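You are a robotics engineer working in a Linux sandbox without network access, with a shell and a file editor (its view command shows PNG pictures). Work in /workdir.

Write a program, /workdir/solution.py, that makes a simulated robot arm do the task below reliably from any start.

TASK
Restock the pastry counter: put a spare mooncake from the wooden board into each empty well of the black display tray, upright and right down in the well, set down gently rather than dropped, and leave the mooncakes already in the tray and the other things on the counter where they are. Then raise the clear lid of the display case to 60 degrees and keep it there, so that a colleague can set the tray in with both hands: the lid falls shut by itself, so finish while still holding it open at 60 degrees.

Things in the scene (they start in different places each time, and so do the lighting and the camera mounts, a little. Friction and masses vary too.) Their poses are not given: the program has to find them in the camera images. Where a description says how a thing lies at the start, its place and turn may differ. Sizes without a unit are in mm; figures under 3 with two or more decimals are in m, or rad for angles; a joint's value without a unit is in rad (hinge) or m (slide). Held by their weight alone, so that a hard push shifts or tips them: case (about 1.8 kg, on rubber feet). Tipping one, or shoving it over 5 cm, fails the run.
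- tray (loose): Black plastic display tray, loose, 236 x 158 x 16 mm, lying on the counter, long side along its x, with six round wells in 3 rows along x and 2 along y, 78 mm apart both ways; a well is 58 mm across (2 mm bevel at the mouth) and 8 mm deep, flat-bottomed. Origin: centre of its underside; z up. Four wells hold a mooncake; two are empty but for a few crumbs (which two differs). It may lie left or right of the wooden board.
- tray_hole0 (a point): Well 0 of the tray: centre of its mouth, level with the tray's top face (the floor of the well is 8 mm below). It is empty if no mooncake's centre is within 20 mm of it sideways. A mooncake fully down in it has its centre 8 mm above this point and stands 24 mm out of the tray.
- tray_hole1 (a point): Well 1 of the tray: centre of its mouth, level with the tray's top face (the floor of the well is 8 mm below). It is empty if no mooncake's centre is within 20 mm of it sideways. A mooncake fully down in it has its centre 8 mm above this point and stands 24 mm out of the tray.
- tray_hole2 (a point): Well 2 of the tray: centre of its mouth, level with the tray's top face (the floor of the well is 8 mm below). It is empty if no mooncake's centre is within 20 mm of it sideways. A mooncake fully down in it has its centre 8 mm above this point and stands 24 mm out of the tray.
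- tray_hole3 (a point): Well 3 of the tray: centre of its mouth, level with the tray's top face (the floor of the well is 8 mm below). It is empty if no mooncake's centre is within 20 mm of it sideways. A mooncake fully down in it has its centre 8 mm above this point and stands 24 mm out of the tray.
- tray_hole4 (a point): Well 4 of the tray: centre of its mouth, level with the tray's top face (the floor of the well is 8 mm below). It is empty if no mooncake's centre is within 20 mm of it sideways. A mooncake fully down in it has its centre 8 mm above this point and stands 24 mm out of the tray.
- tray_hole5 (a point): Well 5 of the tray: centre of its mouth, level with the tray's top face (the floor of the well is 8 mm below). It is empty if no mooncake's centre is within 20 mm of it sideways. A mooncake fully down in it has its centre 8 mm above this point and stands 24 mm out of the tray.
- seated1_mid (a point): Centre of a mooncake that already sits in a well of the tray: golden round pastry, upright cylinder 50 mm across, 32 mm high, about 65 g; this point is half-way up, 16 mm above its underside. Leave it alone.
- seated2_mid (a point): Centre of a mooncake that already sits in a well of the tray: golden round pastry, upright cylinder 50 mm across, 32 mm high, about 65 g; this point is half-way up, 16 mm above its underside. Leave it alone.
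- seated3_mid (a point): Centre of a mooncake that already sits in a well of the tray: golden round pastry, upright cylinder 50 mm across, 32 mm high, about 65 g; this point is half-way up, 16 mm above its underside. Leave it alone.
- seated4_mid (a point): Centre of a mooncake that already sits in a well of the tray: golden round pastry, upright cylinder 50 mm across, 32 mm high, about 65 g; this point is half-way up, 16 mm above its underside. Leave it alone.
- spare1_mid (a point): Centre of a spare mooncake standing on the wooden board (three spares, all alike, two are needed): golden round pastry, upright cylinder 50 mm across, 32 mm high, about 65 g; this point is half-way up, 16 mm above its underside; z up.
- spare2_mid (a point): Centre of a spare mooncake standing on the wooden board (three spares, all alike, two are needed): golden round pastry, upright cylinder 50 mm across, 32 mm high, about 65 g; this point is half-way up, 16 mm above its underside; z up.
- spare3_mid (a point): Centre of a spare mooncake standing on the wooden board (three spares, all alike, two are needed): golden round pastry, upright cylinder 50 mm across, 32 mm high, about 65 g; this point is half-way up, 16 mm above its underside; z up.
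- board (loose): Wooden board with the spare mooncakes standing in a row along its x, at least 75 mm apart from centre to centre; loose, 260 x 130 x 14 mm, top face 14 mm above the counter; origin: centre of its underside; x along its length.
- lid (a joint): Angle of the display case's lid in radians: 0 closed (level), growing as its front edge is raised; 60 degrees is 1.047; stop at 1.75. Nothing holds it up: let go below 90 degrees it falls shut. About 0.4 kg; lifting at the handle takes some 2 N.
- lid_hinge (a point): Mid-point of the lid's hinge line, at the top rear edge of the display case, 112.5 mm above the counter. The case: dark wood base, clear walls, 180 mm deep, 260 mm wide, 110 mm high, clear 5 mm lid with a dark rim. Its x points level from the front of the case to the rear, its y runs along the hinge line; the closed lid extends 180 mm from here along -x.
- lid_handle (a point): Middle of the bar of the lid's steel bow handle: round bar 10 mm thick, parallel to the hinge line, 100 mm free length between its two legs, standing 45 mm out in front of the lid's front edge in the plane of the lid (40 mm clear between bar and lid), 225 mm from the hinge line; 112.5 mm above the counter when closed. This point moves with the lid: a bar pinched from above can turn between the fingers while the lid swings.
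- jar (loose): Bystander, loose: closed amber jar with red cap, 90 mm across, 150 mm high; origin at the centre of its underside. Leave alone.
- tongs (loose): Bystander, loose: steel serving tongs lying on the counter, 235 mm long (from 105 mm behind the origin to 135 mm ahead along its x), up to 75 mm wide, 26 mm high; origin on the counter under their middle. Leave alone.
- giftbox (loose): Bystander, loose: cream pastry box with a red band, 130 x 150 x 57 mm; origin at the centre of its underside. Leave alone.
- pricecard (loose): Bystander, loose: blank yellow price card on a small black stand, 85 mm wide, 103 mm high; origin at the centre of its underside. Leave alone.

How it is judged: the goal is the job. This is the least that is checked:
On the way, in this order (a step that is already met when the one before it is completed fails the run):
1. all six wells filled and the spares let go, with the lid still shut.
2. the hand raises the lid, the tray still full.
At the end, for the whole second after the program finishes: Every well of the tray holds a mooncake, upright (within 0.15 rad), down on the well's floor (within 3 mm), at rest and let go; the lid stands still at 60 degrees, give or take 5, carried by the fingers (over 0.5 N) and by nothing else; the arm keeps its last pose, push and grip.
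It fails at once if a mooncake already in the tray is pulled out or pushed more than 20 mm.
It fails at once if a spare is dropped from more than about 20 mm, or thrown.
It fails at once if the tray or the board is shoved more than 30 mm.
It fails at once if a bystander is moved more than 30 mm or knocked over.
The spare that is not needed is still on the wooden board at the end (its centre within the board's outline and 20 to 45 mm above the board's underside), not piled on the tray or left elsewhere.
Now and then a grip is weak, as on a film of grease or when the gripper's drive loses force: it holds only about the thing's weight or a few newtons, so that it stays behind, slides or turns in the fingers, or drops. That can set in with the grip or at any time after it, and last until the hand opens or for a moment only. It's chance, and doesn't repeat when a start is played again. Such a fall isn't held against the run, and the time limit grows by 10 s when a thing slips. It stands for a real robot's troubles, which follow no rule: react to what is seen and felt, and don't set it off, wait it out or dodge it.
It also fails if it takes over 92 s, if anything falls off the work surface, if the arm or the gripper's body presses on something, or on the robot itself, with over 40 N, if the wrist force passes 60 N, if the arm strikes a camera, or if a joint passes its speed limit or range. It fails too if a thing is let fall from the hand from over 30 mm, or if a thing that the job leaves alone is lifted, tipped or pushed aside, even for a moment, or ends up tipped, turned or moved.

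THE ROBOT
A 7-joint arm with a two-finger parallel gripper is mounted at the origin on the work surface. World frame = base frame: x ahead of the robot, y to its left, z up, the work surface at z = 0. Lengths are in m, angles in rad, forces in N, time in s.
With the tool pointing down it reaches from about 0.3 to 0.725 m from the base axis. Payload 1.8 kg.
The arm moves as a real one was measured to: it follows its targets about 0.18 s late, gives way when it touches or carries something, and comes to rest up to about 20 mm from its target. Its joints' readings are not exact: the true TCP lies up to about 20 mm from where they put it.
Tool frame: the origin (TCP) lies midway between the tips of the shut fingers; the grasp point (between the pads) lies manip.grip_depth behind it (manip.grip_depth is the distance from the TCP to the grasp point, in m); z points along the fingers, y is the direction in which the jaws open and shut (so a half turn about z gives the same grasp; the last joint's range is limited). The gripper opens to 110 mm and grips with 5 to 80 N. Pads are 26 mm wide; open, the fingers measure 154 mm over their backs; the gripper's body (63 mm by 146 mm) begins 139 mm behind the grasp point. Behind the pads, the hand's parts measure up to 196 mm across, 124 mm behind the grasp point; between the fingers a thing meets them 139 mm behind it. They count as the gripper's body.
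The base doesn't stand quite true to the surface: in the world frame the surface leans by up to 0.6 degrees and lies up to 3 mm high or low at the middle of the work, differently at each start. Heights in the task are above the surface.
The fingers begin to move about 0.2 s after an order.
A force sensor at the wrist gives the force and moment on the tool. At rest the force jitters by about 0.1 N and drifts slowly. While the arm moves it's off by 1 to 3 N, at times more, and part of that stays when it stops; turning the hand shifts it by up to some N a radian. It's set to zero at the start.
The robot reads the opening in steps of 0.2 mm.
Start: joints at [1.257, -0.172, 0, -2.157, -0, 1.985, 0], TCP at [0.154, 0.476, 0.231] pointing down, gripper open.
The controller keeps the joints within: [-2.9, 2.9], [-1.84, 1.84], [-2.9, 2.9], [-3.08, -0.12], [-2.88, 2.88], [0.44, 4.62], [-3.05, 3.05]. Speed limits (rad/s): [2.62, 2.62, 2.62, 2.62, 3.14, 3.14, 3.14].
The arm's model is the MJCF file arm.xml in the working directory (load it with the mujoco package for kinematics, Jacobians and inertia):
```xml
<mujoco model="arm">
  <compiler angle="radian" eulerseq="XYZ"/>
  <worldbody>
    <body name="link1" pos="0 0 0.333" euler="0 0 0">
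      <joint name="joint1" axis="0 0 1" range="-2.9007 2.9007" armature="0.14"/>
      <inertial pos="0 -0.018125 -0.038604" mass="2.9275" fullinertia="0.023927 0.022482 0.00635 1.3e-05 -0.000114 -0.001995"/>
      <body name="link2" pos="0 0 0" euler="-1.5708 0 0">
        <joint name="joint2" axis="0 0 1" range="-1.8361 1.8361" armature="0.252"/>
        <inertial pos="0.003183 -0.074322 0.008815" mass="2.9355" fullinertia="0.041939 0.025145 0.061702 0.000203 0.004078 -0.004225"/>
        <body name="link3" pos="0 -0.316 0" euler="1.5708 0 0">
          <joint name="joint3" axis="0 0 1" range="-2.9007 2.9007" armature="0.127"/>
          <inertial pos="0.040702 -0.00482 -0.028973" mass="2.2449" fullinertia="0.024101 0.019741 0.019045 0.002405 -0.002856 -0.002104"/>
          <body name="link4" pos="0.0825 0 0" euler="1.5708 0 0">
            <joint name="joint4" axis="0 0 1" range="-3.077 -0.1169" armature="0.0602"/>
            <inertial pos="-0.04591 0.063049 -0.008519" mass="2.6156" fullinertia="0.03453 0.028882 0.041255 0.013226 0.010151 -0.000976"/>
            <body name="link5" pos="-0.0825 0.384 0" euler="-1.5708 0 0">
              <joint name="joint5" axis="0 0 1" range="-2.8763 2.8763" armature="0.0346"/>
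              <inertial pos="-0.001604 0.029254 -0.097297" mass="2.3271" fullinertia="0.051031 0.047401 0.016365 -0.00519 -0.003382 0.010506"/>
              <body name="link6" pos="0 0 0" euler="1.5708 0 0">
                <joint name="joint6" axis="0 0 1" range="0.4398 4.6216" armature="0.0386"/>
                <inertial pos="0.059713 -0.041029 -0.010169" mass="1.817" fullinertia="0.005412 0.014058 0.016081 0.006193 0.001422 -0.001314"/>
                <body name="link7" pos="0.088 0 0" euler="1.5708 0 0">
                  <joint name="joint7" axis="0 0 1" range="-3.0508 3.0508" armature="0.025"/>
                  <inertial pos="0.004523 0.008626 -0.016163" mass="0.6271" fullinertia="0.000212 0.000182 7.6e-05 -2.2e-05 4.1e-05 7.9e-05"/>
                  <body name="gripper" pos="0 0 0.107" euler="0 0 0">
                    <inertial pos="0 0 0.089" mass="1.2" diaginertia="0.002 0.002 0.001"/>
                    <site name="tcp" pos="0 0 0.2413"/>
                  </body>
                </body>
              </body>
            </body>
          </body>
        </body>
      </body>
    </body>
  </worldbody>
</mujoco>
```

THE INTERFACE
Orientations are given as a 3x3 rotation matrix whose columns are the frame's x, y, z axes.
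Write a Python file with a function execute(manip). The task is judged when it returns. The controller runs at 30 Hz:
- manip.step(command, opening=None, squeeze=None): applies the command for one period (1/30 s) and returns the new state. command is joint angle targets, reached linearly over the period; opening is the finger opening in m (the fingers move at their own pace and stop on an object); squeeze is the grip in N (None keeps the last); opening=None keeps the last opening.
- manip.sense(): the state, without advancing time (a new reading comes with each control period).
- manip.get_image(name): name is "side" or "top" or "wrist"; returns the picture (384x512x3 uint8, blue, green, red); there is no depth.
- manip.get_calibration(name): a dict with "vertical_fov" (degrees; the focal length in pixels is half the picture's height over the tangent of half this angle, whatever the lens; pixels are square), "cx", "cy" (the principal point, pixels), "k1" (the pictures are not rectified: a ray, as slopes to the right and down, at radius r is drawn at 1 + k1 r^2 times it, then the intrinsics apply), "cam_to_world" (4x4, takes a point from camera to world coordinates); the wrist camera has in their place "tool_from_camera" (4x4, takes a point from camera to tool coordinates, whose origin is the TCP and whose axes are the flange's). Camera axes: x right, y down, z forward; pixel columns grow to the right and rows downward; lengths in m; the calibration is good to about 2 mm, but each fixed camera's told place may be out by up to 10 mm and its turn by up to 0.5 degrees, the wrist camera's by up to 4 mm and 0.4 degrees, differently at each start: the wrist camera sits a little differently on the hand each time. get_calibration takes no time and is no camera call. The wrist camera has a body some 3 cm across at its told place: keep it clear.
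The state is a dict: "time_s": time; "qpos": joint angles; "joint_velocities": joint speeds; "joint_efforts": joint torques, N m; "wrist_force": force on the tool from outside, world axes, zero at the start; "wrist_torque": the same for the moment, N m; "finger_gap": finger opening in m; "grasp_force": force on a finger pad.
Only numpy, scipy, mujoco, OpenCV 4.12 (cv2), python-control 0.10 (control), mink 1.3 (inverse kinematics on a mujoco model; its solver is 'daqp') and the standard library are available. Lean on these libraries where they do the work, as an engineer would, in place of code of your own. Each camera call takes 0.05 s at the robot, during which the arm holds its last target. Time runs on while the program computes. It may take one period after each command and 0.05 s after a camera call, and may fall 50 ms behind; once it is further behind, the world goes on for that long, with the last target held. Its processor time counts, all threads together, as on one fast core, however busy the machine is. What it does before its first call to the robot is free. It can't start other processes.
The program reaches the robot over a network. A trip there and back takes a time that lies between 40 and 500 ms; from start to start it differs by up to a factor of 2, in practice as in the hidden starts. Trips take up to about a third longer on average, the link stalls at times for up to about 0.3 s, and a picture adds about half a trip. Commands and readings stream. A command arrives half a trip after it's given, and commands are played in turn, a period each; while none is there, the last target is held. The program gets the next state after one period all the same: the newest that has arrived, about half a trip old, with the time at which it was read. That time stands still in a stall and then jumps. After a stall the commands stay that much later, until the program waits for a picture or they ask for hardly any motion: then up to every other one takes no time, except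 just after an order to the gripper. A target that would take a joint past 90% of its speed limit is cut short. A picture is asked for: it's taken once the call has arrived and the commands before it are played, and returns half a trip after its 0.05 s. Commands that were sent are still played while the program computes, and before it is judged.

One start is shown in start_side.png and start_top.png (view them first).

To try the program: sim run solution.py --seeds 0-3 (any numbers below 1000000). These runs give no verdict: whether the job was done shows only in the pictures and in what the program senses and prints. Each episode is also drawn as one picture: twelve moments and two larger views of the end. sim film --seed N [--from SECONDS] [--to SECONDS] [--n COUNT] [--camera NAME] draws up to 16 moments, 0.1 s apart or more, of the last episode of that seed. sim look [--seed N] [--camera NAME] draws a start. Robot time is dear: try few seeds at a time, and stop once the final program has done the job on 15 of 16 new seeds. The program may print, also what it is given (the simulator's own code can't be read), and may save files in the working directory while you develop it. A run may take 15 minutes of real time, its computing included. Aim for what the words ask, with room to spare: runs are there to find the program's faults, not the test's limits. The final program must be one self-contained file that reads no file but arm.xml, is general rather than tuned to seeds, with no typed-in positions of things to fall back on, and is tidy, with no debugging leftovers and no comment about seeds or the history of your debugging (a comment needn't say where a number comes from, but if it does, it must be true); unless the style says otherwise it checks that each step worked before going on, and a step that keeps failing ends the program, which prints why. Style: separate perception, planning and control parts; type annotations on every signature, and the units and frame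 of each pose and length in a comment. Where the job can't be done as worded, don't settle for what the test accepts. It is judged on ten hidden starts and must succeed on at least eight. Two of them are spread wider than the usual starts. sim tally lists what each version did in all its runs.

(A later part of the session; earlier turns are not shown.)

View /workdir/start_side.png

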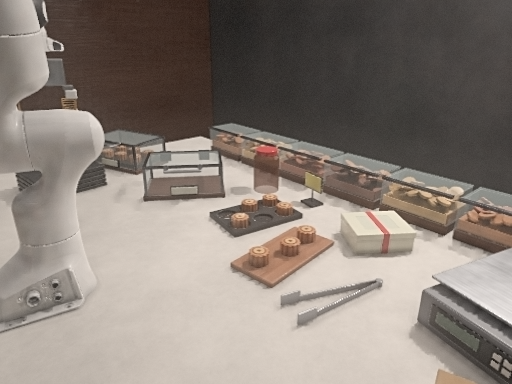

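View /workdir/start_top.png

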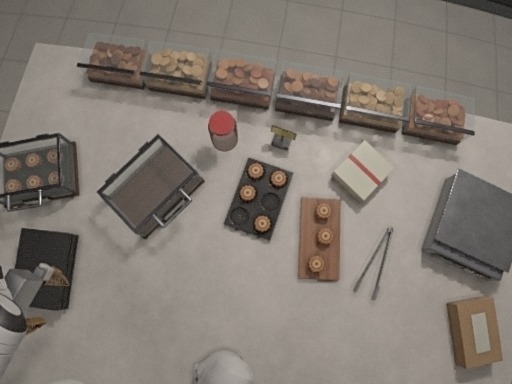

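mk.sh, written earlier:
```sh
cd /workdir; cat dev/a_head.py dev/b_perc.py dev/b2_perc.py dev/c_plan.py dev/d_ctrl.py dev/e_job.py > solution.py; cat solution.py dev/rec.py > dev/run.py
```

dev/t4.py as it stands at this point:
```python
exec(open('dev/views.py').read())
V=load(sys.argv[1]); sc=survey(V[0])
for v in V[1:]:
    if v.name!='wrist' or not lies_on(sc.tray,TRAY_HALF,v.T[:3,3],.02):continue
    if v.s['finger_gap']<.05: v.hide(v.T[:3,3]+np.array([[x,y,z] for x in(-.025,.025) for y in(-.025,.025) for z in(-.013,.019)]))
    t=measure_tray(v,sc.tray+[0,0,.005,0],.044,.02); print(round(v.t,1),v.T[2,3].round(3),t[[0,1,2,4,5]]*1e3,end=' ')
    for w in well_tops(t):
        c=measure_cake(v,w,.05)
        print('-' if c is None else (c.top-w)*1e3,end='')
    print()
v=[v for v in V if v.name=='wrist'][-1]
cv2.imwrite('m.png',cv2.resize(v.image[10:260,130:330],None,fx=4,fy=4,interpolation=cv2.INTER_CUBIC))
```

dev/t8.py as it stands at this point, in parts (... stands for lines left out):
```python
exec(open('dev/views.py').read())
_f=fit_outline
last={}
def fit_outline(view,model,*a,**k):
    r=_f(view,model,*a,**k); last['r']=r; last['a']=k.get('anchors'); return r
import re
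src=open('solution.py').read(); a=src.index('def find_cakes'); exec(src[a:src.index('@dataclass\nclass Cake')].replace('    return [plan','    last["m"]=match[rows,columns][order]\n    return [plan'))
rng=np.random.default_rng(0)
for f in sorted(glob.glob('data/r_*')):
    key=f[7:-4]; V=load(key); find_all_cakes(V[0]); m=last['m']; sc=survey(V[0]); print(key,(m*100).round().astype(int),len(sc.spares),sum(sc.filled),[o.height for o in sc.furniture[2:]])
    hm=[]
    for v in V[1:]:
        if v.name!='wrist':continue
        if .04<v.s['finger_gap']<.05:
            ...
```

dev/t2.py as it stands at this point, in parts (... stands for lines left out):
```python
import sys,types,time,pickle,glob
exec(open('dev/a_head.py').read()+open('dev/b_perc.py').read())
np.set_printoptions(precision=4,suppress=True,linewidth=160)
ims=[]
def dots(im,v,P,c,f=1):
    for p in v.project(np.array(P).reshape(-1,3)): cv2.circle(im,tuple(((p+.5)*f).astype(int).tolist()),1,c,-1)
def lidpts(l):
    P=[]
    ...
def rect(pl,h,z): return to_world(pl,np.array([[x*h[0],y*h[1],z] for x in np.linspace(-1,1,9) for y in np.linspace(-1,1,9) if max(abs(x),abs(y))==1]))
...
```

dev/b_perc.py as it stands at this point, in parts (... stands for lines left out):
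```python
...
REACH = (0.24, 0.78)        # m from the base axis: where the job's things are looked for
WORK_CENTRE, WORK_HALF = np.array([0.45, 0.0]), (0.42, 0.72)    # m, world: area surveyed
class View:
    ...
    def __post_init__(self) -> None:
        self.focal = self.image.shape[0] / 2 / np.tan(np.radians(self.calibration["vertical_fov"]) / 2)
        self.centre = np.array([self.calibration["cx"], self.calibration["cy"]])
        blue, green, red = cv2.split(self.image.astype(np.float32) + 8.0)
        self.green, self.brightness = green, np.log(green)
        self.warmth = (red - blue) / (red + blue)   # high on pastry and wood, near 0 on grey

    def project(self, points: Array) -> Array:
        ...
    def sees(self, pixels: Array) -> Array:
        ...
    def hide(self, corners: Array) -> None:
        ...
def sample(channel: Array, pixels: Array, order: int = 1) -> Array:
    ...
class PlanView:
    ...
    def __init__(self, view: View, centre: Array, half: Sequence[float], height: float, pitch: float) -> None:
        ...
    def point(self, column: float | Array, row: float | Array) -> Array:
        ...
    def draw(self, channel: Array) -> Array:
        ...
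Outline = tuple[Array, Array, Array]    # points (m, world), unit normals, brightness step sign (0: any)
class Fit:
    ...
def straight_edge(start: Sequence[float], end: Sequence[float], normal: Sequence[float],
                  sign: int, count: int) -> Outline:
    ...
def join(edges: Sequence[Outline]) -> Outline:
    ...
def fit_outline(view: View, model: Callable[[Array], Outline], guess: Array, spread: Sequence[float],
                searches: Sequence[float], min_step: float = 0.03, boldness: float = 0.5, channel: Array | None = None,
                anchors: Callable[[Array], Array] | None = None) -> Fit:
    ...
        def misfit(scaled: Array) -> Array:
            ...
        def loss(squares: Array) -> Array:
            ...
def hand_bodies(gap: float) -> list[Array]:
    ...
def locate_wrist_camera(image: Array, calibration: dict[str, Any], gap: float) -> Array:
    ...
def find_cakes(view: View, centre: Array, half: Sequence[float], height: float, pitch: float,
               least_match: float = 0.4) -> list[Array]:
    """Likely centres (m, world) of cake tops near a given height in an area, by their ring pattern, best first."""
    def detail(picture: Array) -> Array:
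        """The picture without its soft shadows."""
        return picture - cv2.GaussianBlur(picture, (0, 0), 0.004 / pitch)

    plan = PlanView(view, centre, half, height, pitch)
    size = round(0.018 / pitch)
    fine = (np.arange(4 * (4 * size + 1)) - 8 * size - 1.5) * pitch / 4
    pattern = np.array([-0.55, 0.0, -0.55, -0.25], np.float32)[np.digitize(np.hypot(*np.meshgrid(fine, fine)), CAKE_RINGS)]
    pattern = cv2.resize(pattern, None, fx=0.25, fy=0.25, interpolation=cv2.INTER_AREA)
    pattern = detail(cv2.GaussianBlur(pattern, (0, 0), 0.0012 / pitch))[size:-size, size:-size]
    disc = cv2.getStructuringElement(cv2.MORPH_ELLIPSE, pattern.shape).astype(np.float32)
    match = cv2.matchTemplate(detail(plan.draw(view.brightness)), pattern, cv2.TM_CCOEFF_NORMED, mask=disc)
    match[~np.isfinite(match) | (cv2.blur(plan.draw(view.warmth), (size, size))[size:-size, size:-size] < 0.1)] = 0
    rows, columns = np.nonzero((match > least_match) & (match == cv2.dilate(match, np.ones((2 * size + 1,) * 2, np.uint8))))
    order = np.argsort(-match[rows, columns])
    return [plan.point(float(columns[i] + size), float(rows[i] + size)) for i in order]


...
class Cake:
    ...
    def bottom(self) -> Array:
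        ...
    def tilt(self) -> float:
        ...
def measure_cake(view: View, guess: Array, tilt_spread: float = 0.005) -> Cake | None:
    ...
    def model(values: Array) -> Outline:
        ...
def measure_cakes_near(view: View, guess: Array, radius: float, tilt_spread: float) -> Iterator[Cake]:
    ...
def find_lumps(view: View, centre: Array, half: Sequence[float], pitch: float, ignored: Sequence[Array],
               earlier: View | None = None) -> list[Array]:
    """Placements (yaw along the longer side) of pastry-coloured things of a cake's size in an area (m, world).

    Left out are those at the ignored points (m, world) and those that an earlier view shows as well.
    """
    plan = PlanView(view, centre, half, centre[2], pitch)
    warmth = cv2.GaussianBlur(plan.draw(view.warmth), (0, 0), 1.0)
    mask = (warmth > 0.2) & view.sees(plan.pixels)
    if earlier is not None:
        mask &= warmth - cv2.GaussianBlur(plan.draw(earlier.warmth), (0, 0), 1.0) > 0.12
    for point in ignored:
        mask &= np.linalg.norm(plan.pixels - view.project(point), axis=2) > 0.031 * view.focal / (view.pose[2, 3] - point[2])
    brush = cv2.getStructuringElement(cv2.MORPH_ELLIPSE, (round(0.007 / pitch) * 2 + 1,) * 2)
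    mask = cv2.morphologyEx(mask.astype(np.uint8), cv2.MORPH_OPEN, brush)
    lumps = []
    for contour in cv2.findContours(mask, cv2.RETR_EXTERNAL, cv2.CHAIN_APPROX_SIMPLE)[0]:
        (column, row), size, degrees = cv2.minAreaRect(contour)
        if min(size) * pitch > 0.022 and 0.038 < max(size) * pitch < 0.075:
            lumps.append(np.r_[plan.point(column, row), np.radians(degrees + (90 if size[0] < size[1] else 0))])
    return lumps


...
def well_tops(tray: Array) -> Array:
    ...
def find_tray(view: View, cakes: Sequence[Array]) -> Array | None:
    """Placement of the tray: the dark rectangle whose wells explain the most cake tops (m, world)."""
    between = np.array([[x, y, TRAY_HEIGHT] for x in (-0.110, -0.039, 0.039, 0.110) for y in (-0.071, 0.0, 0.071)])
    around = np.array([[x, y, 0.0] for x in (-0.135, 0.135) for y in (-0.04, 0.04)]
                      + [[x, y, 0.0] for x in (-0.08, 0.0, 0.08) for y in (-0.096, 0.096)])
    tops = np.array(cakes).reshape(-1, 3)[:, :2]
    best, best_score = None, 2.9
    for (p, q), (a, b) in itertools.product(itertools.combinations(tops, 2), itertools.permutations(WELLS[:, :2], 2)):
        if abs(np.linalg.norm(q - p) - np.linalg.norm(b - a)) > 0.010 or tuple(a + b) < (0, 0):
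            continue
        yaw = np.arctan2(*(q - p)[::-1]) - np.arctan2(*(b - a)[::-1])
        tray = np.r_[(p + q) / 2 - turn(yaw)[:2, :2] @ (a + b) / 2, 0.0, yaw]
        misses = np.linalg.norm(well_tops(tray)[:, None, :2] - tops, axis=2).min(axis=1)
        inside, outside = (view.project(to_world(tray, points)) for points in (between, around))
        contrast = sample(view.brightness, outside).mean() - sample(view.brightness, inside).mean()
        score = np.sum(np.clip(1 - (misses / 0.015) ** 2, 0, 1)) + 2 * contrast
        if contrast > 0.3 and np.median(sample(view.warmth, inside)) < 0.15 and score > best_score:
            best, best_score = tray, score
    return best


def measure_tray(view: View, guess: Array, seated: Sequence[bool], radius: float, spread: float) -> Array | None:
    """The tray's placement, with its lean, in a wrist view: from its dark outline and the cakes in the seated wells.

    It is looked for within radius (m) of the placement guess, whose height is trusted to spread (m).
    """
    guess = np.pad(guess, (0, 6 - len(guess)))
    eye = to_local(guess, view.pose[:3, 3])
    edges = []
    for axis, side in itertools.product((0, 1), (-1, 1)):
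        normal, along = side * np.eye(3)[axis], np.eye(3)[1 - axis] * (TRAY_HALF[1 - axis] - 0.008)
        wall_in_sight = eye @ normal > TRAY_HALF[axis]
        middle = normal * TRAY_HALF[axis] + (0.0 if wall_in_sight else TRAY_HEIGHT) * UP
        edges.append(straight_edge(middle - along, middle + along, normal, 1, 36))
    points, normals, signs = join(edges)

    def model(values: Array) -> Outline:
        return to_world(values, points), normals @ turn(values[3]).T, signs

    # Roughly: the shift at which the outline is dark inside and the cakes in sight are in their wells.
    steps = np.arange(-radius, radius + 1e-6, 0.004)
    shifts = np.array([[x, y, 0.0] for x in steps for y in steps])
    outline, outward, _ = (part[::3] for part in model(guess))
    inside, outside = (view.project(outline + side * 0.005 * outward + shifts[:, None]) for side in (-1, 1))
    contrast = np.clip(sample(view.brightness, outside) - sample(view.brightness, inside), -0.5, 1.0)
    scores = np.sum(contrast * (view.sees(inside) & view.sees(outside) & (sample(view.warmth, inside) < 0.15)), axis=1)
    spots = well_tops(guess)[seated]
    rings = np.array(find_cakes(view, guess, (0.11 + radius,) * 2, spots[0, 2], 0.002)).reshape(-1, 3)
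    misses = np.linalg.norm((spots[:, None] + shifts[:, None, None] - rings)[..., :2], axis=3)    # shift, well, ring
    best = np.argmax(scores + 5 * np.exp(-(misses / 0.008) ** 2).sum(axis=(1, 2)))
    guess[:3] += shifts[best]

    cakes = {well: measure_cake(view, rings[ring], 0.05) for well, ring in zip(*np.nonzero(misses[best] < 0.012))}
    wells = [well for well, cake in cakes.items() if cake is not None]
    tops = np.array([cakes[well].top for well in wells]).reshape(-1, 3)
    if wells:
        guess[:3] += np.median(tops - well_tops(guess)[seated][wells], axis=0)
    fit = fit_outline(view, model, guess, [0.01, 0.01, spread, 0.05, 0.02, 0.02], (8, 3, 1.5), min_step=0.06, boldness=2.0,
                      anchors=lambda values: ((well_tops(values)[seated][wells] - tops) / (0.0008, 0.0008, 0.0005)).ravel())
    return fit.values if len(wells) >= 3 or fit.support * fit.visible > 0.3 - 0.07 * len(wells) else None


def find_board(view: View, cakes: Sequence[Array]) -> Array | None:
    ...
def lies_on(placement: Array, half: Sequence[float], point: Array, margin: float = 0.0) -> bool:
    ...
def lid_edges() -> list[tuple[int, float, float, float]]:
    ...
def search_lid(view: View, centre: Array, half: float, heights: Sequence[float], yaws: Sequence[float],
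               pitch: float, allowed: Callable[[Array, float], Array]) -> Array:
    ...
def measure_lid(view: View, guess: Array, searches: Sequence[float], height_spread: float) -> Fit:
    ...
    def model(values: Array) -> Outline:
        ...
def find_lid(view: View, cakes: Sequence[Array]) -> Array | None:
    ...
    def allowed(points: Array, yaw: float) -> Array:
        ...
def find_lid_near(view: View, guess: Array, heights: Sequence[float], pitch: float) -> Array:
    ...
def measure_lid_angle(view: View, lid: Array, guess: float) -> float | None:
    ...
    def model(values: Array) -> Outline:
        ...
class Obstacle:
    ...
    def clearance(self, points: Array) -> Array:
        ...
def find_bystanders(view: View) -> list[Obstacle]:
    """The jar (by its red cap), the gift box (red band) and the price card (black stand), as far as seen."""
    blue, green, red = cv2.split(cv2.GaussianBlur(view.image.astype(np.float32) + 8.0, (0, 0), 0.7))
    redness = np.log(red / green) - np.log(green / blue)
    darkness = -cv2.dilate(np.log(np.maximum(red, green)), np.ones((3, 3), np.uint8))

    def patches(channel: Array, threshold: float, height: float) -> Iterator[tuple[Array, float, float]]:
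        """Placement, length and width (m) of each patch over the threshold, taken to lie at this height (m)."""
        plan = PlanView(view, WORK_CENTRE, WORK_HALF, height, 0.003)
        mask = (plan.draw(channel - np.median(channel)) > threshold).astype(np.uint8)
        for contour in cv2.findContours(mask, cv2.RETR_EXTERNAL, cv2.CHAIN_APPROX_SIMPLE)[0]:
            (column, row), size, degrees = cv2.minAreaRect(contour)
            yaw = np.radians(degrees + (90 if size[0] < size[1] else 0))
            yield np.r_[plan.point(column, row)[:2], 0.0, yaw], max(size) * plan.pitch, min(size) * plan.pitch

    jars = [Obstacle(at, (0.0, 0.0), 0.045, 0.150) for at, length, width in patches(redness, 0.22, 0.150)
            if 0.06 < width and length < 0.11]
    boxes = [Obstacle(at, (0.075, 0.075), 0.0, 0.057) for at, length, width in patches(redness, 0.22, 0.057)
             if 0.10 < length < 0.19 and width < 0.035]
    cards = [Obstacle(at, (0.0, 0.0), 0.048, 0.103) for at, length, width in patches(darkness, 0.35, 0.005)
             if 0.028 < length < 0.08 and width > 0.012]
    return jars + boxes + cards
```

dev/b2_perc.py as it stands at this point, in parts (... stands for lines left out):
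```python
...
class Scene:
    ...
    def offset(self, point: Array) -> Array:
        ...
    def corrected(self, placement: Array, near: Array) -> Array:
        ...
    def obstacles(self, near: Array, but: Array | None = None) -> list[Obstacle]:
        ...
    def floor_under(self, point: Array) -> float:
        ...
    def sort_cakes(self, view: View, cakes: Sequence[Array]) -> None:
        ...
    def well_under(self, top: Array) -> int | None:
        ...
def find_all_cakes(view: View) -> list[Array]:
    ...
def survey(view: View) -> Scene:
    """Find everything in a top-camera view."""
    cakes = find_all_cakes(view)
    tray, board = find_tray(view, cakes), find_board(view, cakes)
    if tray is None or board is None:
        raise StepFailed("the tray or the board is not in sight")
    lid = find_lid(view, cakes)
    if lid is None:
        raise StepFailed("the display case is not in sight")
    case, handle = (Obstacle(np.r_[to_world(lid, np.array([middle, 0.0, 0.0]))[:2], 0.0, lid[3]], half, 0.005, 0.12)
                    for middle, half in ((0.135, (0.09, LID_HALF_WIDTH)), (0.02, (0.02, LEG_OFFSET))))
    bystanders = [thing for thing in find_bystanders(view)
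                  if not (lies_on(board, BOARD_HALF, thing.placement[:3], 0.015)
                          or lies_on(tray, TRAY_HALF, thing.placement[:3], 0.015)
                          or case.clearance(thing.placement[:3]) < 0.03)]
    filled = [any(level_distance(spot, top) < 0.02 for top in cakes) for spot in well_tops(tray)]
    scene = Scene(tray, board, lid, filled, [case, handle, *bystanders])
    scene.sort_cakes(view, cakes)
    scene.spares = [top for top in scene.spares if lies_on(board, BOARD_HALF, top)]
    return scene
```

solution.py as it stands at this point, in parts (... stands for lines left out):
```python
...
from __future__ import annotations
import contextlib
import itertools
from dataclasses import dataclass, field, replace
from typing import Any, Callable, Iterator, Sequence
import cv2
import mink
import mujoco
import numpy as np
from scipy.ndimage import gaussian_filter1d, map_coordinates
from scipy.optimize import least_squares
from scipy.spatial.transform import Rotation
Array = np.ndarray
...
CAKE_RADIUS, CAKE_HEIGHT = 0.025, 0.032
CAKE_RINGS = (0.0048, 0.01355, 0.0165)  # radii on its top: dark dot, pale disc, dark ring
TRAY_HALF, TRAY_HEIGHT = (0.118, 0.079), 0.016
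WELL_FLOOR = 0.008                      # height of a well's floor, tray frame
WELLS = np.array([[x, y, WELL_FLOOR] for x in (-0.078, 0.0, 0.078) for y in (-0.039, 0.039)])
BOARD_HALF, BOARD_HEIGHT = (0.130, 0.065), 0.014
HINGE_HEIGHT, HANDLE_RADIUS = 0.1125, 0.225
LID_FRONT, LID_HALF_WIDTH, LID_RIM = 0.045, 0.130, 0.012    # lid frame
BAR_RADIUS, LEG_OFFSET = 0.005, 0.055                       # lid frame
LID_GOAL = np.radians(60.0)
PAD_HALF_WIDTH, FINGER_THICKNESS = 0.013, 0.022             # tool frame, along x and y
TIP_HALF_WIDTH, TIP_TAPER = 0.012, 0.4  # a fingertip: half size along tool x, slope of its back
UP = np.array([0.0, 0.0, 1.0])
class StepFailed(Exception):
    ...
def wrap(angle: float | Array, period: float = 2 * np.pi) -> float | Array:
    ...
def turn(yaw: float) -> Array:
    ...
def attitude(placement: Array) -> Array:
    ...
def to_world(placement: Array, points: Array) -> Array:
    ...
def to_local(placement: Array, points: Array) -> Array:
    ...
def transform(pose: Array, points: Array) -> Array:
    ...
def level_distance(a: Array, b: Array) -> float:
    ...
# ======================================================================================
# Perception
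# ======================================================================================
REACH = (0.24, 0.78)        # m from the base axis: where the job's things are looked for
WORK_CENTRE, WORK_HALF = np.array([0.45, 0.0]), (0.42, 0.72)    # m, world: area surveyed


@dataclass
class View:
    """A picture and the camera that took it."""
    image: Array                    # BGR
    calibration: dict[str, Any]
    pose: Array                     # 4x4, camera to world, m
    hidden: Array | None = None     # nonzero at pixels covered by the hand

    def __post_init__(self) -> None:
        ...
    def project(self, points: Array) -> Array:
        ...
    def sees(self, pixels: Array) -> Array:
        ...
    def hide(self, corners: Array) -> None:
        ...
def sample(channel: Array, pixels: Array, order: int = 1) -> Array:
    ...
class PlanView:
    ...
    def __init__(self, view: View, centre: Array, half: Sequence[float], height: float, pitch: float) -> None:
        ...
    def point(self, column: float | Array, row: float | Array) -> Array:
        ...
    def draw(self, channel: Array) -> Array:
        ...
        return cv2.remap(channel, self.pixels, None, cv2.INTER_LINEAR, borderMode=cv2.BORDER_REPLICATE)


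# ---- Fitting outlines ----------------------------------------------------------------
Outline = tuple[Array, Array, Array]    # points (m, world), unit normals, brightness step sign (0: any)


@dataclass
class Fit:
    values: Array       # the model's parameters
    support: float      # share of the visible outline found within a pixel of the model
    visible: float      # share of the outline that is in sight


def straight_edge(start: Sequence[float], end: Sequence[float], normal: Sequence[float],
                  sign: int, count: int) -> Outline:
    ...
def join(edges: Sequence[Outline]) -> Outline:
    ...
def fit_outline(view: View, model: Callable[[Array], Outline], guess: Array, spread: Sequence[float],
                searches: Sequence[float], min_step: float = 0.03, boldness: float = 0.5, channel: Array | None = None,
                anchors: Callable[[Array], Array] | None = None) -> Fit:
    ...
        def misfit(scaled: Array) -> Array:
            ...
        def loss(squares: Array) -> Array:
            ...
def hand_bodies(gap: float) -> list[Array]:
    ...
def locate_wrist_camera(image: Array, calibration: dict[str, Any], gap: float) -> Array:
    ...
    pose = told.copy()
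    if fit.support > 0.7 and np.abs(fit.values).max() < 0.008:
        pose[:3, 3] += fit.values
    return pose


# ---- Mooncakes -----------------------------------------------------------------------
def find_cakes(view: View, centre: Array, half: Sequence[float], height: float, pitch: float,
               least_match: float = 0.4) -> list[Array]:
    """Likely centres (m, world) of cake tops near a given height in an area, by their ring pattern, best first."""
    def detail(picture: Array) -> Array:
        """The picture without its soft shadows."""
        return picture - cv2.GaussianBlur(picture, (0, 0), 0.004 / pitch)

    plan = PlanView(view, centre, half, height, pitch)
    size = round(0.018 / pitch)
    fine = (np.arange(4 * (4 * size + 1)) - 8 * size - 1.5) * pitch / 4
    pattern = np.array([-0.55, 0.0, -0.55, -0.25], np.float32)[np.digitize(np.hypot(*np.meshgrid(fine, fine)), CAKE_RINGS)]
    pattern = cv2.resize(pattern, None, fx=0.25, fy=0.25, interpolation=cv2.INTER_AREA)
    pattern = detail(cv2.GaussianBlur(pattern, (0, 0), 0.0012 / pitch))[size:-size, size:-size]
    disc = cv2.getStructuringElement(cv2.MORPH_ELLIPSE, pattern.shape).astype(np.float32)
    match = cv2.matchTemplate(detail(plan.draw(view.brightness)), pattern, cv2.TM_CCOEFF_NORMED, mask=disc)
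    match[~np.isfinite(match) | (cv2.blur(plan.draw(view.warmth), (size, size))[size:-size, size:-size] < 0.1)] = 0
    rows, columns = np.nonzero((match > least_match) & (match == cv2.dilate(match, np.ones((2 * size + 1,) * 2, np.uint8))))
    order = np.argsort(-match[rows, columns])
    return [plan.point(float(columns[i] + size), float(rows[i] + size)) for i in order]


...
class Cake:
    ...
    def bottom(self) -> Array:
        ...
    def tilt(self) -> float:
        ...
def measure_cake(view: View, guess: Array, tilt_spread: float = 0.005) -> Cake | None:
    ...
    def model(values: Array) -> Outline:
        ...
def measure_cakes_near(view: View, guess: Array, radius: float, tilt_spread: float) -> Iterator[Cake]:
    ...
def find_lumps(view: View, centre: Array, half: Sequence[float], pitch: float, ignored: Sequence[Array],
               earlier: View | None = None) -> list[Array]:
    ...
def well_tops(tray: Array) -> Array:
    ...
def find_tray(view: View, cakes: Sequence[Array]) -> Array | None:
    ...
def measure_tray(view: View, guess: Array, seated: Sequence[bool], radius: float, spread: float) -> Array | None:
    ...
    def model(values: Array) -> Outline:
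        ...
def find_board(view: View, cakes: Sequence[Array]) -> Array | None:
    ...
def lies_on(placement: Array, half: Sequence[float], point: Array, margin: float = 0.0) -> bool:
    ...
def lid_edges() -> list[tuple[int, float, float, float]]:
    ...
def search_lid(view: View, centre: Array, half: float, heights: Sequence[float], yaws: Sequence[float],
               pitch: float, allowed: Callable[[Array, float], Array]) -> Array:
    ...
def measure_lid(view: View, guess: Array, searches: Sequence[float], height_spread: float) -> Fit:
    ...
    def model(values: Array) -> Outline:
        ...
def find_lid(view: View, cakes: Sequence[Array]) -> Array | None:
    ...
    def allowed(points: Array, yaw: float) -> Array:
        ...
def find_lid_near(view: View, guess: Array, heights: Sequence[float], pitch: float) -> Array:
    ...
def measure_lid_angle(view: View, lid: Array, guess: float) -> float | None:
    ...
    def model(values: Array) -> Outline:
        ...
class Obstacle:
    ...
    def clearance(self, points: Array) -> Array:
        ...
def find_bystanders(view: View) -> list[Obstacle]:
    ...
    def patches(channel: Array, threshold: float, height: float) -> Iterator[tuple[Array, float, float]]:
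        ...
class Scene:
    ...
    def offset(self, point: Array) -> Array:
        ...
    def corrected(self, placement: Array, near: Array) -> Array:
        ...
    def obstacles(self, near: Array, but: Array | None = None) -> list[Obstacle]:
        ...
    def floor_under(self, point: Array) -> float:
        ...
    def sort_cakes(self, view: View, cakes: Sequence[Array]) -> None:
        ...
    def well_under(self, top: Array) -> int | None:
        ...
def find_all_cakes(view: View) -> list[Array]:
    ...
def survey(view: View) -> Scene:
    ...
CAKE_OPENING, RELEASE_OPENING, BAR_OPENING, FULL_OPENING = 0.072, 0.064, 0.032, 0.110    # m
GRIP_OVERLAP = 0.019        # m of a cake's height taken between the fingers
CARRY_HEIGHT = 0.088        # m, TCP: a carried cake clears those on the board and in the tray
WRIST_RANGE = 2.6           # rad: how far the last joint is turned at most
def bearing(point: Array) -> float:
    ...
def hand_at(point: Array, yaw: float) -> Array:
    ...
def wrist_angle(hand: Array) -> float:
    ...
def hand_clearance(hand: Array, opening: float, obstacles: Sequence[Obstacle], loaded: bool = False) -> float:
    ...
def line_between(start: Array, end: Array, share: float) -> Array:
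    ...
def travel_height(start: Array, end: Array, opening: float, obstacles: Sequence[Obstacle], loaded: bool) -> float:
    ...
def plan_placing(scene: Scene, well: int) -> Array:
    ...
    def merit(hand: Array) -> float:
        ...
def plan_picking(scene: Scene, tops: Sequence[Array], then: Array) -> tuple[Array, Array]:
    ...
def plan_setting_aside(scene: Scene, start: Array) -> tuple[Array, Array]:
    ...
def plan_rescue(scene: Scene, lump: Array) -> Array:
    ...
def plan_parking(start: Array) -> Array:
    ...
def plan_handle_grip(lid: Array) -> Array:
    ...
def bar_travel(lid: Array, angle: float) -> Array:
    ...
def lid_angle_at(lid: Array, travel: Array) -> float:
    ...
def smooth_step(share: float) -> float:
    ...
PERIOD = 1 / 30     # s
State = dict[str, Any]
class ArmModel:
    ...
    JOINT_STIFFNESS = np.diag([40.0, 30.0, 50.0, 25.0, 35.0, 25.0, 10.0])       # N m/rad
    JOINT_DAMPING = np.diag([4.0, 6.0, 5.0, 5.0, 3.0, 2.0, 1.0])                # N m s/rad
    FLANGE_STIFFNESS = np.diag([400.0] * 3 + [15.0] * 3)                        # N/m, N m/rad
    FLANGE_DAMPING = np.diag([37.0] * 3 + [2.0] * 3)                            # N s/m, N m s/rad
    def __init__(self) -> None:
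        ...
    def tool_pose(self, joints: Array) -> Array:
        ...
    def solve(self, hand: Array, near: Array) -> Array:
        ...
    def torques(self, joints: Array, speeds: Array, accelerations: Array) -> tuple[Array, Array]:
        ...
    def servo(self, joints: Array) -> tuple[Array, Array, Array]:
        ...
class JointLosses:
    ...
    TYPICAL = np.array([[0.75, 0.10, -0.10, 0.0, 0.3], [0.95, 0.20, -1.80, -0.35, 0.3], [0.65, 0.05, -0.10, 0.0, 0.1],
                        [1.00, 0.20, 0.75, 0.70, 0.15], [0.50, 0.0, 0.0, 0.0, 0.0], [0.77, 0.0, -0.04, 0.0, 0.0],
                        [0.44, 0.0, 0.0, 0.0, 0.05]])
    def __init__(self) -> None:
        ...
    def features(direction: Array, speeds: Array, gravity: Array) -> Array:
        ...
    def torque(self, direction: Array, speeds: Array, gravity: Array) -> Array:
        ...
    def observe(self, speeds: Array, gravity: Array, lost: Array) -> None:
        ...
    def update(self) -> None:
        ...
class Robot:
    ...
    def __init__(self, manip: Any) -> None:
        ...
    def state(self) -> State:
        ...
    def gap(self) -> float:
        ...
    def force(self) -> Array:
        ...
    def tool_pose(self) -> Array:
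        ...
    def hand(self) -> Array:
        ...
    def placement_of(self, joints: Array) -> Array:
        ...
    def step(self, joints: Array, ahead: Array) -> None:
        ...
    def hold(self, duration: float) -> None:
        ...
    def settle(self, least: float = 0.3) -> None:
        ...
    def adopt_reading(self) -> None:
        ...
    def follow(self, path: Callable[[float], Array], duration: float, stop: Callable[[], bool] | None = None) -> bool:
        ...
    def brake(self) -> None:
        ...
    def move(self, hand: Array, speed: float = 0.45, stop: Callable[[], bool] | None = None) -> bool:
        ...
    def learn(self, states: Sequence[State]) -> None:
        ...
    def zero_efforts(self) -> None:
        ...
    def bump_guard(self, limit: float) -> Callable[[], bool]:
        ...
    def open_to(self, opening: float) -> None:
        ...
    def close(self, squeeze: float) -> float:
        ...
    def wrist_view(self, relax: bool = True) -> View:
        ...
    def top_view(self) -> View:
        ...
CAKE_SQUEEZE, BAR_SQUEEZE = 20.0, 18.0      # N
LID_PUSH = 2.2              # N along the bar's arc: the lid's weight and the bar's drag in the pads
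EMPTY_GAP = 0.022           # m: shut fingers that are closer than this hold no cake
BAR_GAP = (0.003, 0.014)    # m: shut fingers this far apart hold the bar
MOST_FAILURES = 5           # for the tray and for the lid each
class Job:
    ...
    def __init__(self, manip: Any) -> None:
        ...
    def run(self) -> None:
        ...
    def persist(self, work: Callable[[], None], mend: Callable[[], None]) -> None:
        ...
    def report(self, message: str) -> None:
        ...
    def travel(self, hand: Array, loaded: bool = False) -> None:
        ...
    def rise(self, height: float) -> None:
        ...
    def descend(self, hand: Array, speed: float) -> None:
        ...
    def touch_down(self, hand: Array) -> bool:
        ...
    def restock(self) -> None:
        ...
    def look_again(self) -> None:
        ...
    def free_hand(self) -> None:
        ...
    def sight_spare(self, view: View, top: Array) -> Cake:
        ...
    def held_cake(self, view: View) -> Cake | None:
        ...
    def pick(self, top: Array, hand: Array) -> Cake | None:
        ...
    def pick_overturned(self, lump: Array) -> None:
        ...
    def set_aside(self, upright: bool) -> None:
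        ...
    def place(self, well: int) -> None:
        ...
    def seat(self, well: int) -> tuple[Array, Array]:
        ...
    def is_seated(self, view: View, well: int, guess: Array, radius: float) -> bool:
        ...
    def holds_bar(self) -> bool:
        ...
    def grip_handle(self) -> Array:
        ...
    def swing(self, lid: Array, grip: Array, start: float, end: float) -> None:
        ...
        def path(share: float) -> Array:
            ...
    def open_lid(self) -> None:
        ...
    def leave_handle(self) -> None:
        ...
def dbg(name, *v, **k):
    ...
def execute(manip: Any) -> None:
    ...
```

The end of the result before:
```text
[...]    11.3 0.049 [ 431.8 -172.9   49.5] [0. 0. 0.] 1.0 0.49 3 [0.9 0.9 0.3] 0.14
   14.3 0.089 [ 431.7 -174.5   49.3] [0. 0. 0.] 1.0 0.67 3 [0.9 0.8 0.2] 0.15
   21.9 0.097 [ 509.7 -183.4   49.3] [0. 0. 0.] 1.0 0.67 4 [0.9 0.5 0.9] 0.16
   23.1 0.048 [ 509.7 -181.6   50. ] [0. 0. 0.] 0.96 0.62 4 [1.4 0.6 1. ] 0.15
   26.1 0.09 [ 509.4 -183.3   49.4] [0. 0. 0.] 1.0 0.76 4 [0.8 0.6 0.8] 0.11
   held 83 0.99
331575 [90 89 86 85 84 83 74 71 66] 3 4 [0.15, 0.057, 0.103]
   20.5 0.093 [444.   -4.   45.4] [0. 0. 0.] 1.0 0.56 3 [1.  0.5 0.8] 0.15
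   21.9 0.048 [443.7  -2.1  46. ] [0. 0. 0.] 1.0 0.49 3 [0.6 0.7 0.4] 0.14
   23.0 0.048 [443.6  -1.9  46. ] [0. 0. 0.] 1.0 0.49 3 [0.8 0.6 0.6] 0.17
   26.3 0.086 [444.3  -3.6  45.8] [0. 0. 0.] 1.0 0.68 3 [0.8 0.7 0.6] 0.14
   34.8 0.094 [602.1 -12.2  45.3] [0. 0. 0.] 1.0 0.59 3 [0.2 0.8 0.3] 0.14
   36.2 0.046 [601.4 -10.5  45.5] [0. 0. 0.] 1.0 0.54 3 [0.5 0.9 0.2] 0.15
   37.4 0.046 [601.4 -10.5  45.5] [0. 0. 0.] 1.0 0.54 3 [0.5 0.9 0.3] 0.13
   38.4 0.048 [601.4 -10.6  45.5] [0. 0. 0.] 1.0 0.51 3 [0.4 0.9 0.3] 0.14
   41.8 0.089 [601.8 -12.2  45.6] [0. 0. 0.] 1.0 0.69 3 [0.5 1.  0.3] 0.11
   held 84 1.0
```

```bash
cd /workdir; cat > dev/truth.py <<'E'
exec(open('dev/views.py').read())
def side_angle(V,sc):
    v=[v for v in V if v.name=='side'][-1]; lid=sc.lid; hinge=np.array([HANDLE_RADIUS,0,0]); E=[];B=[]
    for inset,sg in((0,1),(LID_RIM,-1)):
        f,r,h=LID_FRONT+inset,HANDLE_RADIUS-inset,LID_HALF_WIDTH-inset
        E+=[straight_edge((f,-h,0),(f,h,0),(-sg,0,0),0,40)]+[straight_edge((f,s*h,0),(r,s*h,0),(0,s*sg,0),0,30) for s in(-1,1)]
    P,N,S=join(E)
    for z in(-.0025,):
        B+=[straight_edge((LID_FRONT,-.13,z),(LID_FRONT,.13,z),(0,0,1),0,30)]
    for y in(-.13,.13): B+=[straight_edge((LID_FRONT,y,-.095),(LID_FRONT,y,-.005),(0,np.sign(y),0),0,15)]
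    B+=[straight_edge((LID_FRONT-.005,-.135,-.11),(LID_FRONT-.005,.135,-.11),(0,0,-1),1,40)]
    P2,N2,S2=join(B)
    def model(x):
        R=Rotation.from_rotvec([0,x[4],0]); return to_world(x[:4],np.r_[R.apply(P-hinge)+hinge,P2]),np.r_[R.apply(N),N2]@turn(x[3]).T,np.r_[S,S2]
    rng=np.random.default_rng(0)
    F=[fit_outline(v,model,np.r_[lid+np.r_[rng.normal(0,.007,3),0],rng.uniform(.95,1.15)],[.01,.01,.01,.01,.2],(5,2,1.5)) for _ in range(14)]
    F.sort(key=lambda f:-f.support); f=F[0]
    im=cv2.resize(v.image,None,fx=3,fy=3,interpolation=cv2.INTER_CUBIC); dots(im,v,model(f.values)[0][::2],(0,255,255),3); c=(v.project(to_world(lid,np.array([.13,0,.03])))*3).astype(int)
    return [round(np.degrees(f.values[4]),1) for f in F[:3]],round(f.support,2),np.pad(im,((300,300),(300,300),(0,0)))[c[1]+50:c[1]+550,c[0]+50:c[0]+550]
if __name__=='__main__':
  ims=[]
  for k in sys.argv[1:]:
    V=load(k); sc=survey(V[0]); a,s,im=side_angle(V,sc); print(k,a,s); ims.append(im)
  ims+=[ims[0]*0]*(-len(ims)%3)
  cv2.imwrite('m.png',np.vstack([np.hstack(ims[i:i+3]) for i in range(0,len(ims),3)]))
E
python dev/truth.py 310190 308559 283585 310638 331575 311075
cat > dev/t9.py <<'E'
exec(open('dev/views.py').read());last={}
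src=open('solution.py').read(); a=src.index('def find_cakes'); exec(src[a:src.index('@dataclass\nclass Cake')].replace('    return [plan','    last["m"]=match[rows,columns][order]\n    return [plan'))
for f in sorted(glob.glob('data/r_*')):
    V=load(f[7:-4]);v=V[0];sc=survey(v); cs=find_cakes(v,WORK_CENTRE,WORK_HALF,.04,.002,.3); m=[(int(s*100)) for c,s in zip(cs,last['m']) if np.hypot(*c[:2])<.78]
    d=np.median(v.brightness)
    print(m[:10],[(o.placement[:2].round(2).tolist(),round(float(d-np.sort(sample(v.brightness,v.project(o.placement[:3]+np.array([[x,y,.005] for x in np.linspace(-.015,.015,5) for y in np.linspace(-.015,.015,5)]))))[6]),2)) for o in sc.furniture if o.height==.103], sample(v.warmth,v.project(well_tops(sc.tray))).round(2).tolist() and [round(float(sample(v.warmth,v.project(w+.01*np.array([turn(a)[:,0] for a in range(6)]))).mean()),2) for w in well_tops(sc.tray)])
E
python dev/t9.py
```

View /workdir/m.png

```text
310190 [np.float64(60.5), np.float64(60.1), np.float64(64.2)] 0.86
308559 [np.float64(60.4), np.float64(60.4), np.float64(60.4)] 0.84
283585 [np.float64(61.0), np.float64(60.8), np.float64(60.6)] 0.88
310638 [np.float64(62.8), np.float64(62.4), np.float64(59.6)] 0.85
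331575 [np.float64(59.6), np.float64(65.7), np.float64(62.9)] 0.84
311075 [np.float64(58.8), np.float64(58.7), np.float64(58.8)] 0.85
[87, 86, 86, 86, 84, 84, 76, 42, 38, 37] [([0.12, 0.7], 0.41), ([0.05, 0.68], 1.15), ([0.7, -0.1], 0.73), ([0.7, -0.24], 0.46)] [0.05, 0.22, 0.05, 0.22, 0.22, 0.22]
[89, 88, 87, 86, 85, 85, 85, 42, 40, 40] [([0.71, -0.08], 1.18)] [0.25, 0.25, 0.09, 0.24, 0.08, 0.23]
[88, 87, 86, 84, 83, 82, 77, 48, 39, 39] [([0.8, 0.14], 0.53), ([0.69, 0.05], 0.89)] [0.07, 0.07, 0.21, 0.21, 0.21, 0.21]
[88, 87, 85, 83, 82, 80, 79, 44, 39, 38] [([0.77, 0.03], 0.95)] [0.22, 0.05, 0.21, 0.2, 0.04, 0.21]
[88, 85, 82, 80, 79, 79, 78, 54, 41, 38] [([0.79, -0.03], 1.21)] [0.22, 0.23, 0.06, 0.23, 0.22, 0.06]
[90, 89, 83, 81, 80, 79, 79, 49, 43, 40] [([0.05, 0.06], 0.4), ([0.79, 0.03], 0.86), ([0.33, -0.7], 0.49)] [0.22, 0.06, 0.22, 0.05, 0.22, 0.21]
[87, 87, 86, 85, 84, 84, 81, 49, 40, 38] [([0.43, 0.69], 0.48), ([0.76, -0.13], 0.89), ([0.42, -0.46], 0.52)] [0.22, 0.05, 0.06, 0.22, 0.21, 0.21]
[90, 89, 82, 79, 79, 78, 72, 43, 43, 42] [([0.67, 0.2], 0.46), ([0.77, -0.07], 0.89)] [0.23, 0.06, 0.22, 0.06, 0.22, 0.23]
[91, 91, 87, 83, 82, 79, 72, 48, 40, 38] [([0.1, 0.7], 0.41), ([0.05, 0.68], 0.89), ([0.67, -0.07], 0.91)] [0.22, 0.22, 0.22, 0.07, 0.23, 0.07]
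[91, 86, 83, 80, 78, 77, 73, 45, 41, 40] [([0.73, -0.14], 0.9), ([0.5, -0.58], 0.37)] [0.23, 0.06, 0.22, 0.05, 0.22, 0.22]
[89, 89, 85, 84, 84, 82, 70, 52, 49, 37] [([0.75, -0.09], 0.86)] [0.06, 0.22, 0.23, 0.23, 0.06, 0.22]
```

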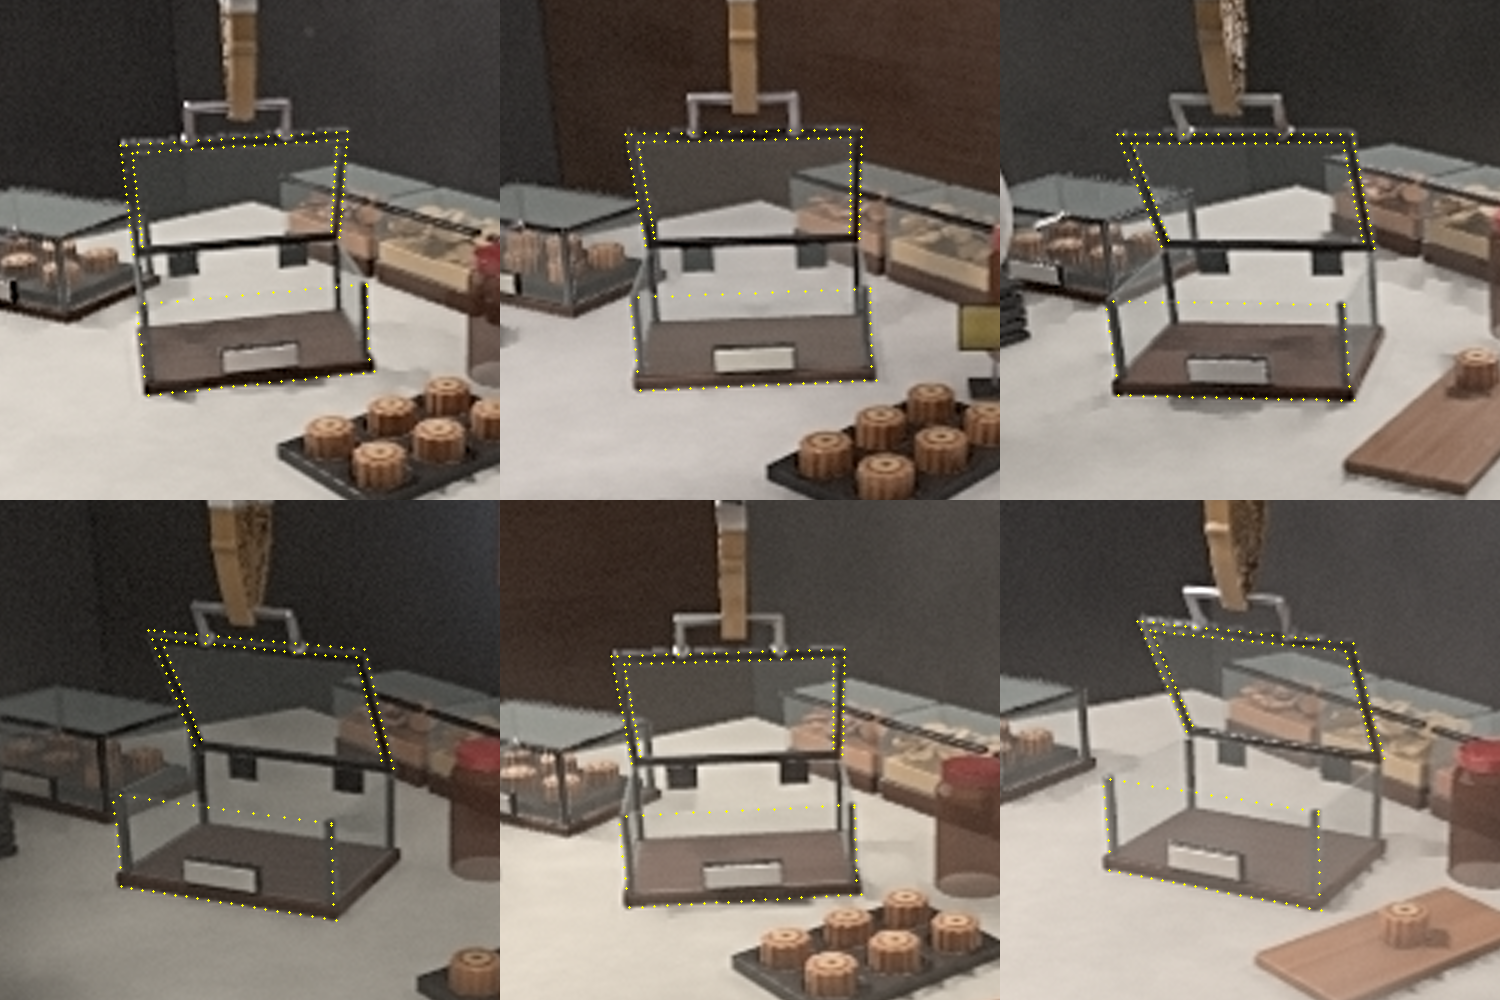

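```bash
cd /workdir; python - <<'E'
s=open('dev/b_perc.py').read()
s=s.replace("""        self.warmth = (red - blue) / (red + blue)   # high on pastry and wood, near 0 on grey
""","""        self.warmth = (red - blue) / (red + blue)   # high on pastry and wood, near 0 on grey
        self.warmth -= np.percentile(self.warmth[::4, ::4], 25)
""")
s=s.replace("[size:-size, size:-size] < 0.1)] = 0","[size:-size, size:-size] < 0.07)] = 0").replace("mask = (warmth > 0.2) &","mask = (warmth > 0.13) &").replace("earlier.warmth), (0, 0), 1.0) > 0.12","earlier.warmth), (0, 0), 1.0) > 0.1")
s=s.replace("(sample(view.warmth, inside) < 0.15)","(sample(view.warmth, inside) < 0.1)")
s=s.replace("best, best_score = None, 2.9","best, best_score = None, 3.3")
s=s.replace("if contrast > 0.3 and np.median(sample(view.warmth, inside)) < 0.15 and score > best_score:","if score > best_score and np.hypot(*tray[:2]) < REACH[1] and np.median(sample(view.warmth, inside)) < 0.1:")
s=s.replace("patches(darkness, 0.35, 0.005)","patches(darkness, 0.5, 0.005)").replace("if 0.028 < length < 0.08 and width > 0.012]","if 0.022 < length < 0.08 and width > 0.008]")
open('dev/b_perc.py','w').write(s)
s=open('dev/b2_perc.py').read()
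s=s.replace("""    filled = [any(level_distance(spot, top) < 0.02 for top in cakes) for spot in well_tops(tray)]
""","""    disc = 0.01 * np.array([turn(angle)[:, 0] for angle in np.arange(8) * np.pi / 4])
    filled = [bool(np.median(sample(view.warmth, view.project(spot + disc))) > 0.09) for spot in well_tops(tray)]
""")
open('dev/b2_perc.py','w').write(s)
E
sh dev/mk.sh; python dev/t9.py; python dev/t8.py | grep -v held
cat > dev/fault.py <<'E'

# forced drops (development only): FAULTS = list of (method, call number, steps after entry)
_count={}; _left=[None,0]
def _hook(name):
    f=getattr(Job,name)
    def g(self,*a,**k):
        _count[name]=_count.get(name,0)+1
        for n,c,d in FAULTS:
            if n==name and c==_count[name]: _left[0]=d
        return f(self,*a,**k)
    setattr(Job,name,g)
for n in {f[0] for f in FAULTS}: _hook(n)
def _fstep(s,q,opening,squeeze):
    if _left[0] is not None:
        _left[0]-=1
        if _left[0]<=0: _left[0]=None; _left[1]=12; print('   FAULT')
    if _left[1]>0:
        _left[1]-=1; opening=.062 if s.m.sense()['finger_gap']>.03 else .02
    r=s.m.step(q,opening,squeeze); s.log.append(('step',(q,),r,WANT[0])); return r
Rec.step=_fstep
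E
cat > dev/frun.sh <<'E'
cd /workdir; (cat dev/run.py; echo "FAULTS=$2"; cat dev/fault.py) > dev/f_$1.py; sim run dev/f_$1.py --seeds $1 | grep -v -e '^        \(place\|closed\|lid\|bar\)'
E
sh dev/frun.sh 11 "[('place',1,22),('swing',1,40)]"
```

```text
[87, 86, 86, 86, 84, 84, 76, 42, 38, 37] [([0.04, 0.69], 1.13), ([0.7, -0.1], 0.73), ([0.86, -0.19], 1.0)] [0.02, 0.18, 0.02, 0.19, 0.19, 0.18]
[89, 88, 87, 86, 85, 85, 85, 42, 40, 40] [([0.05, 0.7], 1.5), ([0.71, -0.09], 1.18)] [0.21, 0.21, 0.05, 0.2, 0.04, 0.19]
[88, 87, 86, 84, 83, 82, 77, 48, 39, 39] [([0.7, 0.38], 0.86), ([0.69, 0.04], 0.9)] [0.03, 0.02, 0.17, 0.17, 0.17, 0.17]
[88, 87, 85, 83, 82, 80, 79, 44, 39, 38] [([0.44, 0.69], 0.57), ([0.77, 0.03], 0.95)] [0.18, 0.02, 0.17, 0.16, 0.0, 0.17]
[88, 85, 82, 80, 79, 79, 78, 54, 41, 38] [([0.79, -0.03], 1.13), ([0.73, -0.7], 0.5)] [0.19, 0.19, 0.03, 0.19, 0.18, 0.02]
[90, 89, 83, 81, 80, 79, 79, 49, 43, 40] [([0.59, 0.46], 1.01), ([0.67, 0.33], 0.9), ([0.79, 0.03], 0.86)] [0.18, 0.02, 0.18, 0.01, 0.18, 0.17]
[87, 87, 86, 85, 84, 84, 81, 40, 39, 38] [([0.03, 0.7], 1.4), ([0.12, 0.56], 0.9), ([0.76, -0.13], 0.89)] [0.18, 0.01, 0.01, 0.17, 0.16, 0.17]
[90, 89, 82, 79, 79, 78, 72, 43, 43, 42] [([0.11, 0.72], 0.62), ([0.12, 0.63], 0.5), ([0.48, 0.56], 0.76), ([0.12, 0.56], 1.18), ([0.77, -0.07], 0.89)] [0.19, 0.03, 0.19, 0.02, 0.19, 0.19]
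[91, 91, 87, 83, 82, 79, 72, 48, 40, 38] [([0.67, -0.07], 0.9)] [0.18, 0.18, 0.18, 0.02, 0.18, 0.03]
[91, 86, 83, 80, 78, 77, 73, 45, 41, 40] [([0.65, 0.41], 0.91), ([0.73, -0.14], 0.89)] [0.18, 0.01, 0.18, 0.01, 0.18, 0.18]
[89, 89, 85, 84, 84, 82, 70, 52, 37, 37] [([0.45, 0.7], 0.54), ([0.18, 0.58], 0.81), ([0.75, -0.09], 0.86)] [0.01, 0.17, 0.18, 0.18, 0.01, 0.17]
283585 [88 87 87 86 84 84 77 61] 3 4 [0.15, 0.057, 0.103, 0.103, 0.103]
303195 [89 89 87 86 86 86 85 73] 3 4 [0.15, 0.057, 0.103, 0.103]
308559 [89 88 86 84 84 82 77] 3 4 [0.15, 0.057, 0.103, 0.103]
309805 [89 88 85 84 83 81 79 67 65] 3 4 [0.15, 0.057, 0.103, 0.103]
310190 [89 86 82 80 79 79 78 72 71] 3 4 [0.15, 0.057, 0.103, 0.103]
310638 [91 90 83 81 81 80 79] 3 4 [0.15, 0.057, 0.103, 0.103, 0.103]
311075 [87 87 87 86 84 84 82 68] 3 4 [0.15, 0.057, 0.103, 0.103, 0.103]
313980 [91 89 83 80 79 78 72] 3 4 [0.15, 0.057, 0.103, 0.103, 0.103, 0.103, 0.103]
321972 [92 91 87 83 83 80 74 73] 3 4 [0.15, 0.057, 0.103]
327483 [92 87 83 81 78 77 74] 3 4 [0.15, 0.057, 0.103, 0.103]
331575 [90 89 86 85 84 83 74 71 66] 3 4 [0.15, 0.057, 0.103, 0.103, 0.103]
seed 11: ran (74.43 s, 1.65 s of it while the program computed)
  peaks (forces smoothed over 0.04 s; joint_speed as a share of its limit): {'wrist_N': 6.2, 'joint_speed': 0.62}
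  printed:
        pick [ 11.4 -10.9   5. ] [ 0.5  3.7 -0.9] [ -1.3  36.5 999.3]
        held [ 0.1  0.4 19.3] [-12.3  22.3 999.7]
       FAULT
     10.3 s  the spare slipped out on the way
     14.0 s  looked again: 2 loose cakes upright, 1 overturned
        pick [16.9 -9.7  4.3] [-0.1  2.3 -0.2] [-36.   26.2 999. ]
        held [ 1.   1.7 18.8] [-32.7  13.5 999.4]
        seat [ 0.1 -0.8  0.8] l=1.0
        after [-0.6 -1.4  1.1] [-41.3  18.1 999. ]
     39.9 s  well 2 is filled
        pick [13.5 -8.4  2.7] [ 0.5  2.1 -0. ] [  5.1  27.  999.6]
        held [ 0.1  1.9 17.9] [-15.5  16.2 999.7]
        seat [-0.3 -1.4 -0.7] l=1.0
        after [-0.4 -1.6 -0.4] [-18.3  22.  999.6]
     52.8 s  well 3 is filled
     52.8 s  the tray is full
       FAULT
        up [21.9] [0.3 0.1 0.1] felt=30.7943 seen=None g=0.0005
     63.0 s  the bar slipped out of the fingers
        up [15.] [-0.5 -3.9  1.8] felt=59.276 seen=58.3074 g=0.0073
     72.6 s  holding the lid at 58.8 degrees
    REC 312425
seed 11 drawn, picture: /workdir/pics/film_36_11.png
1 run
```

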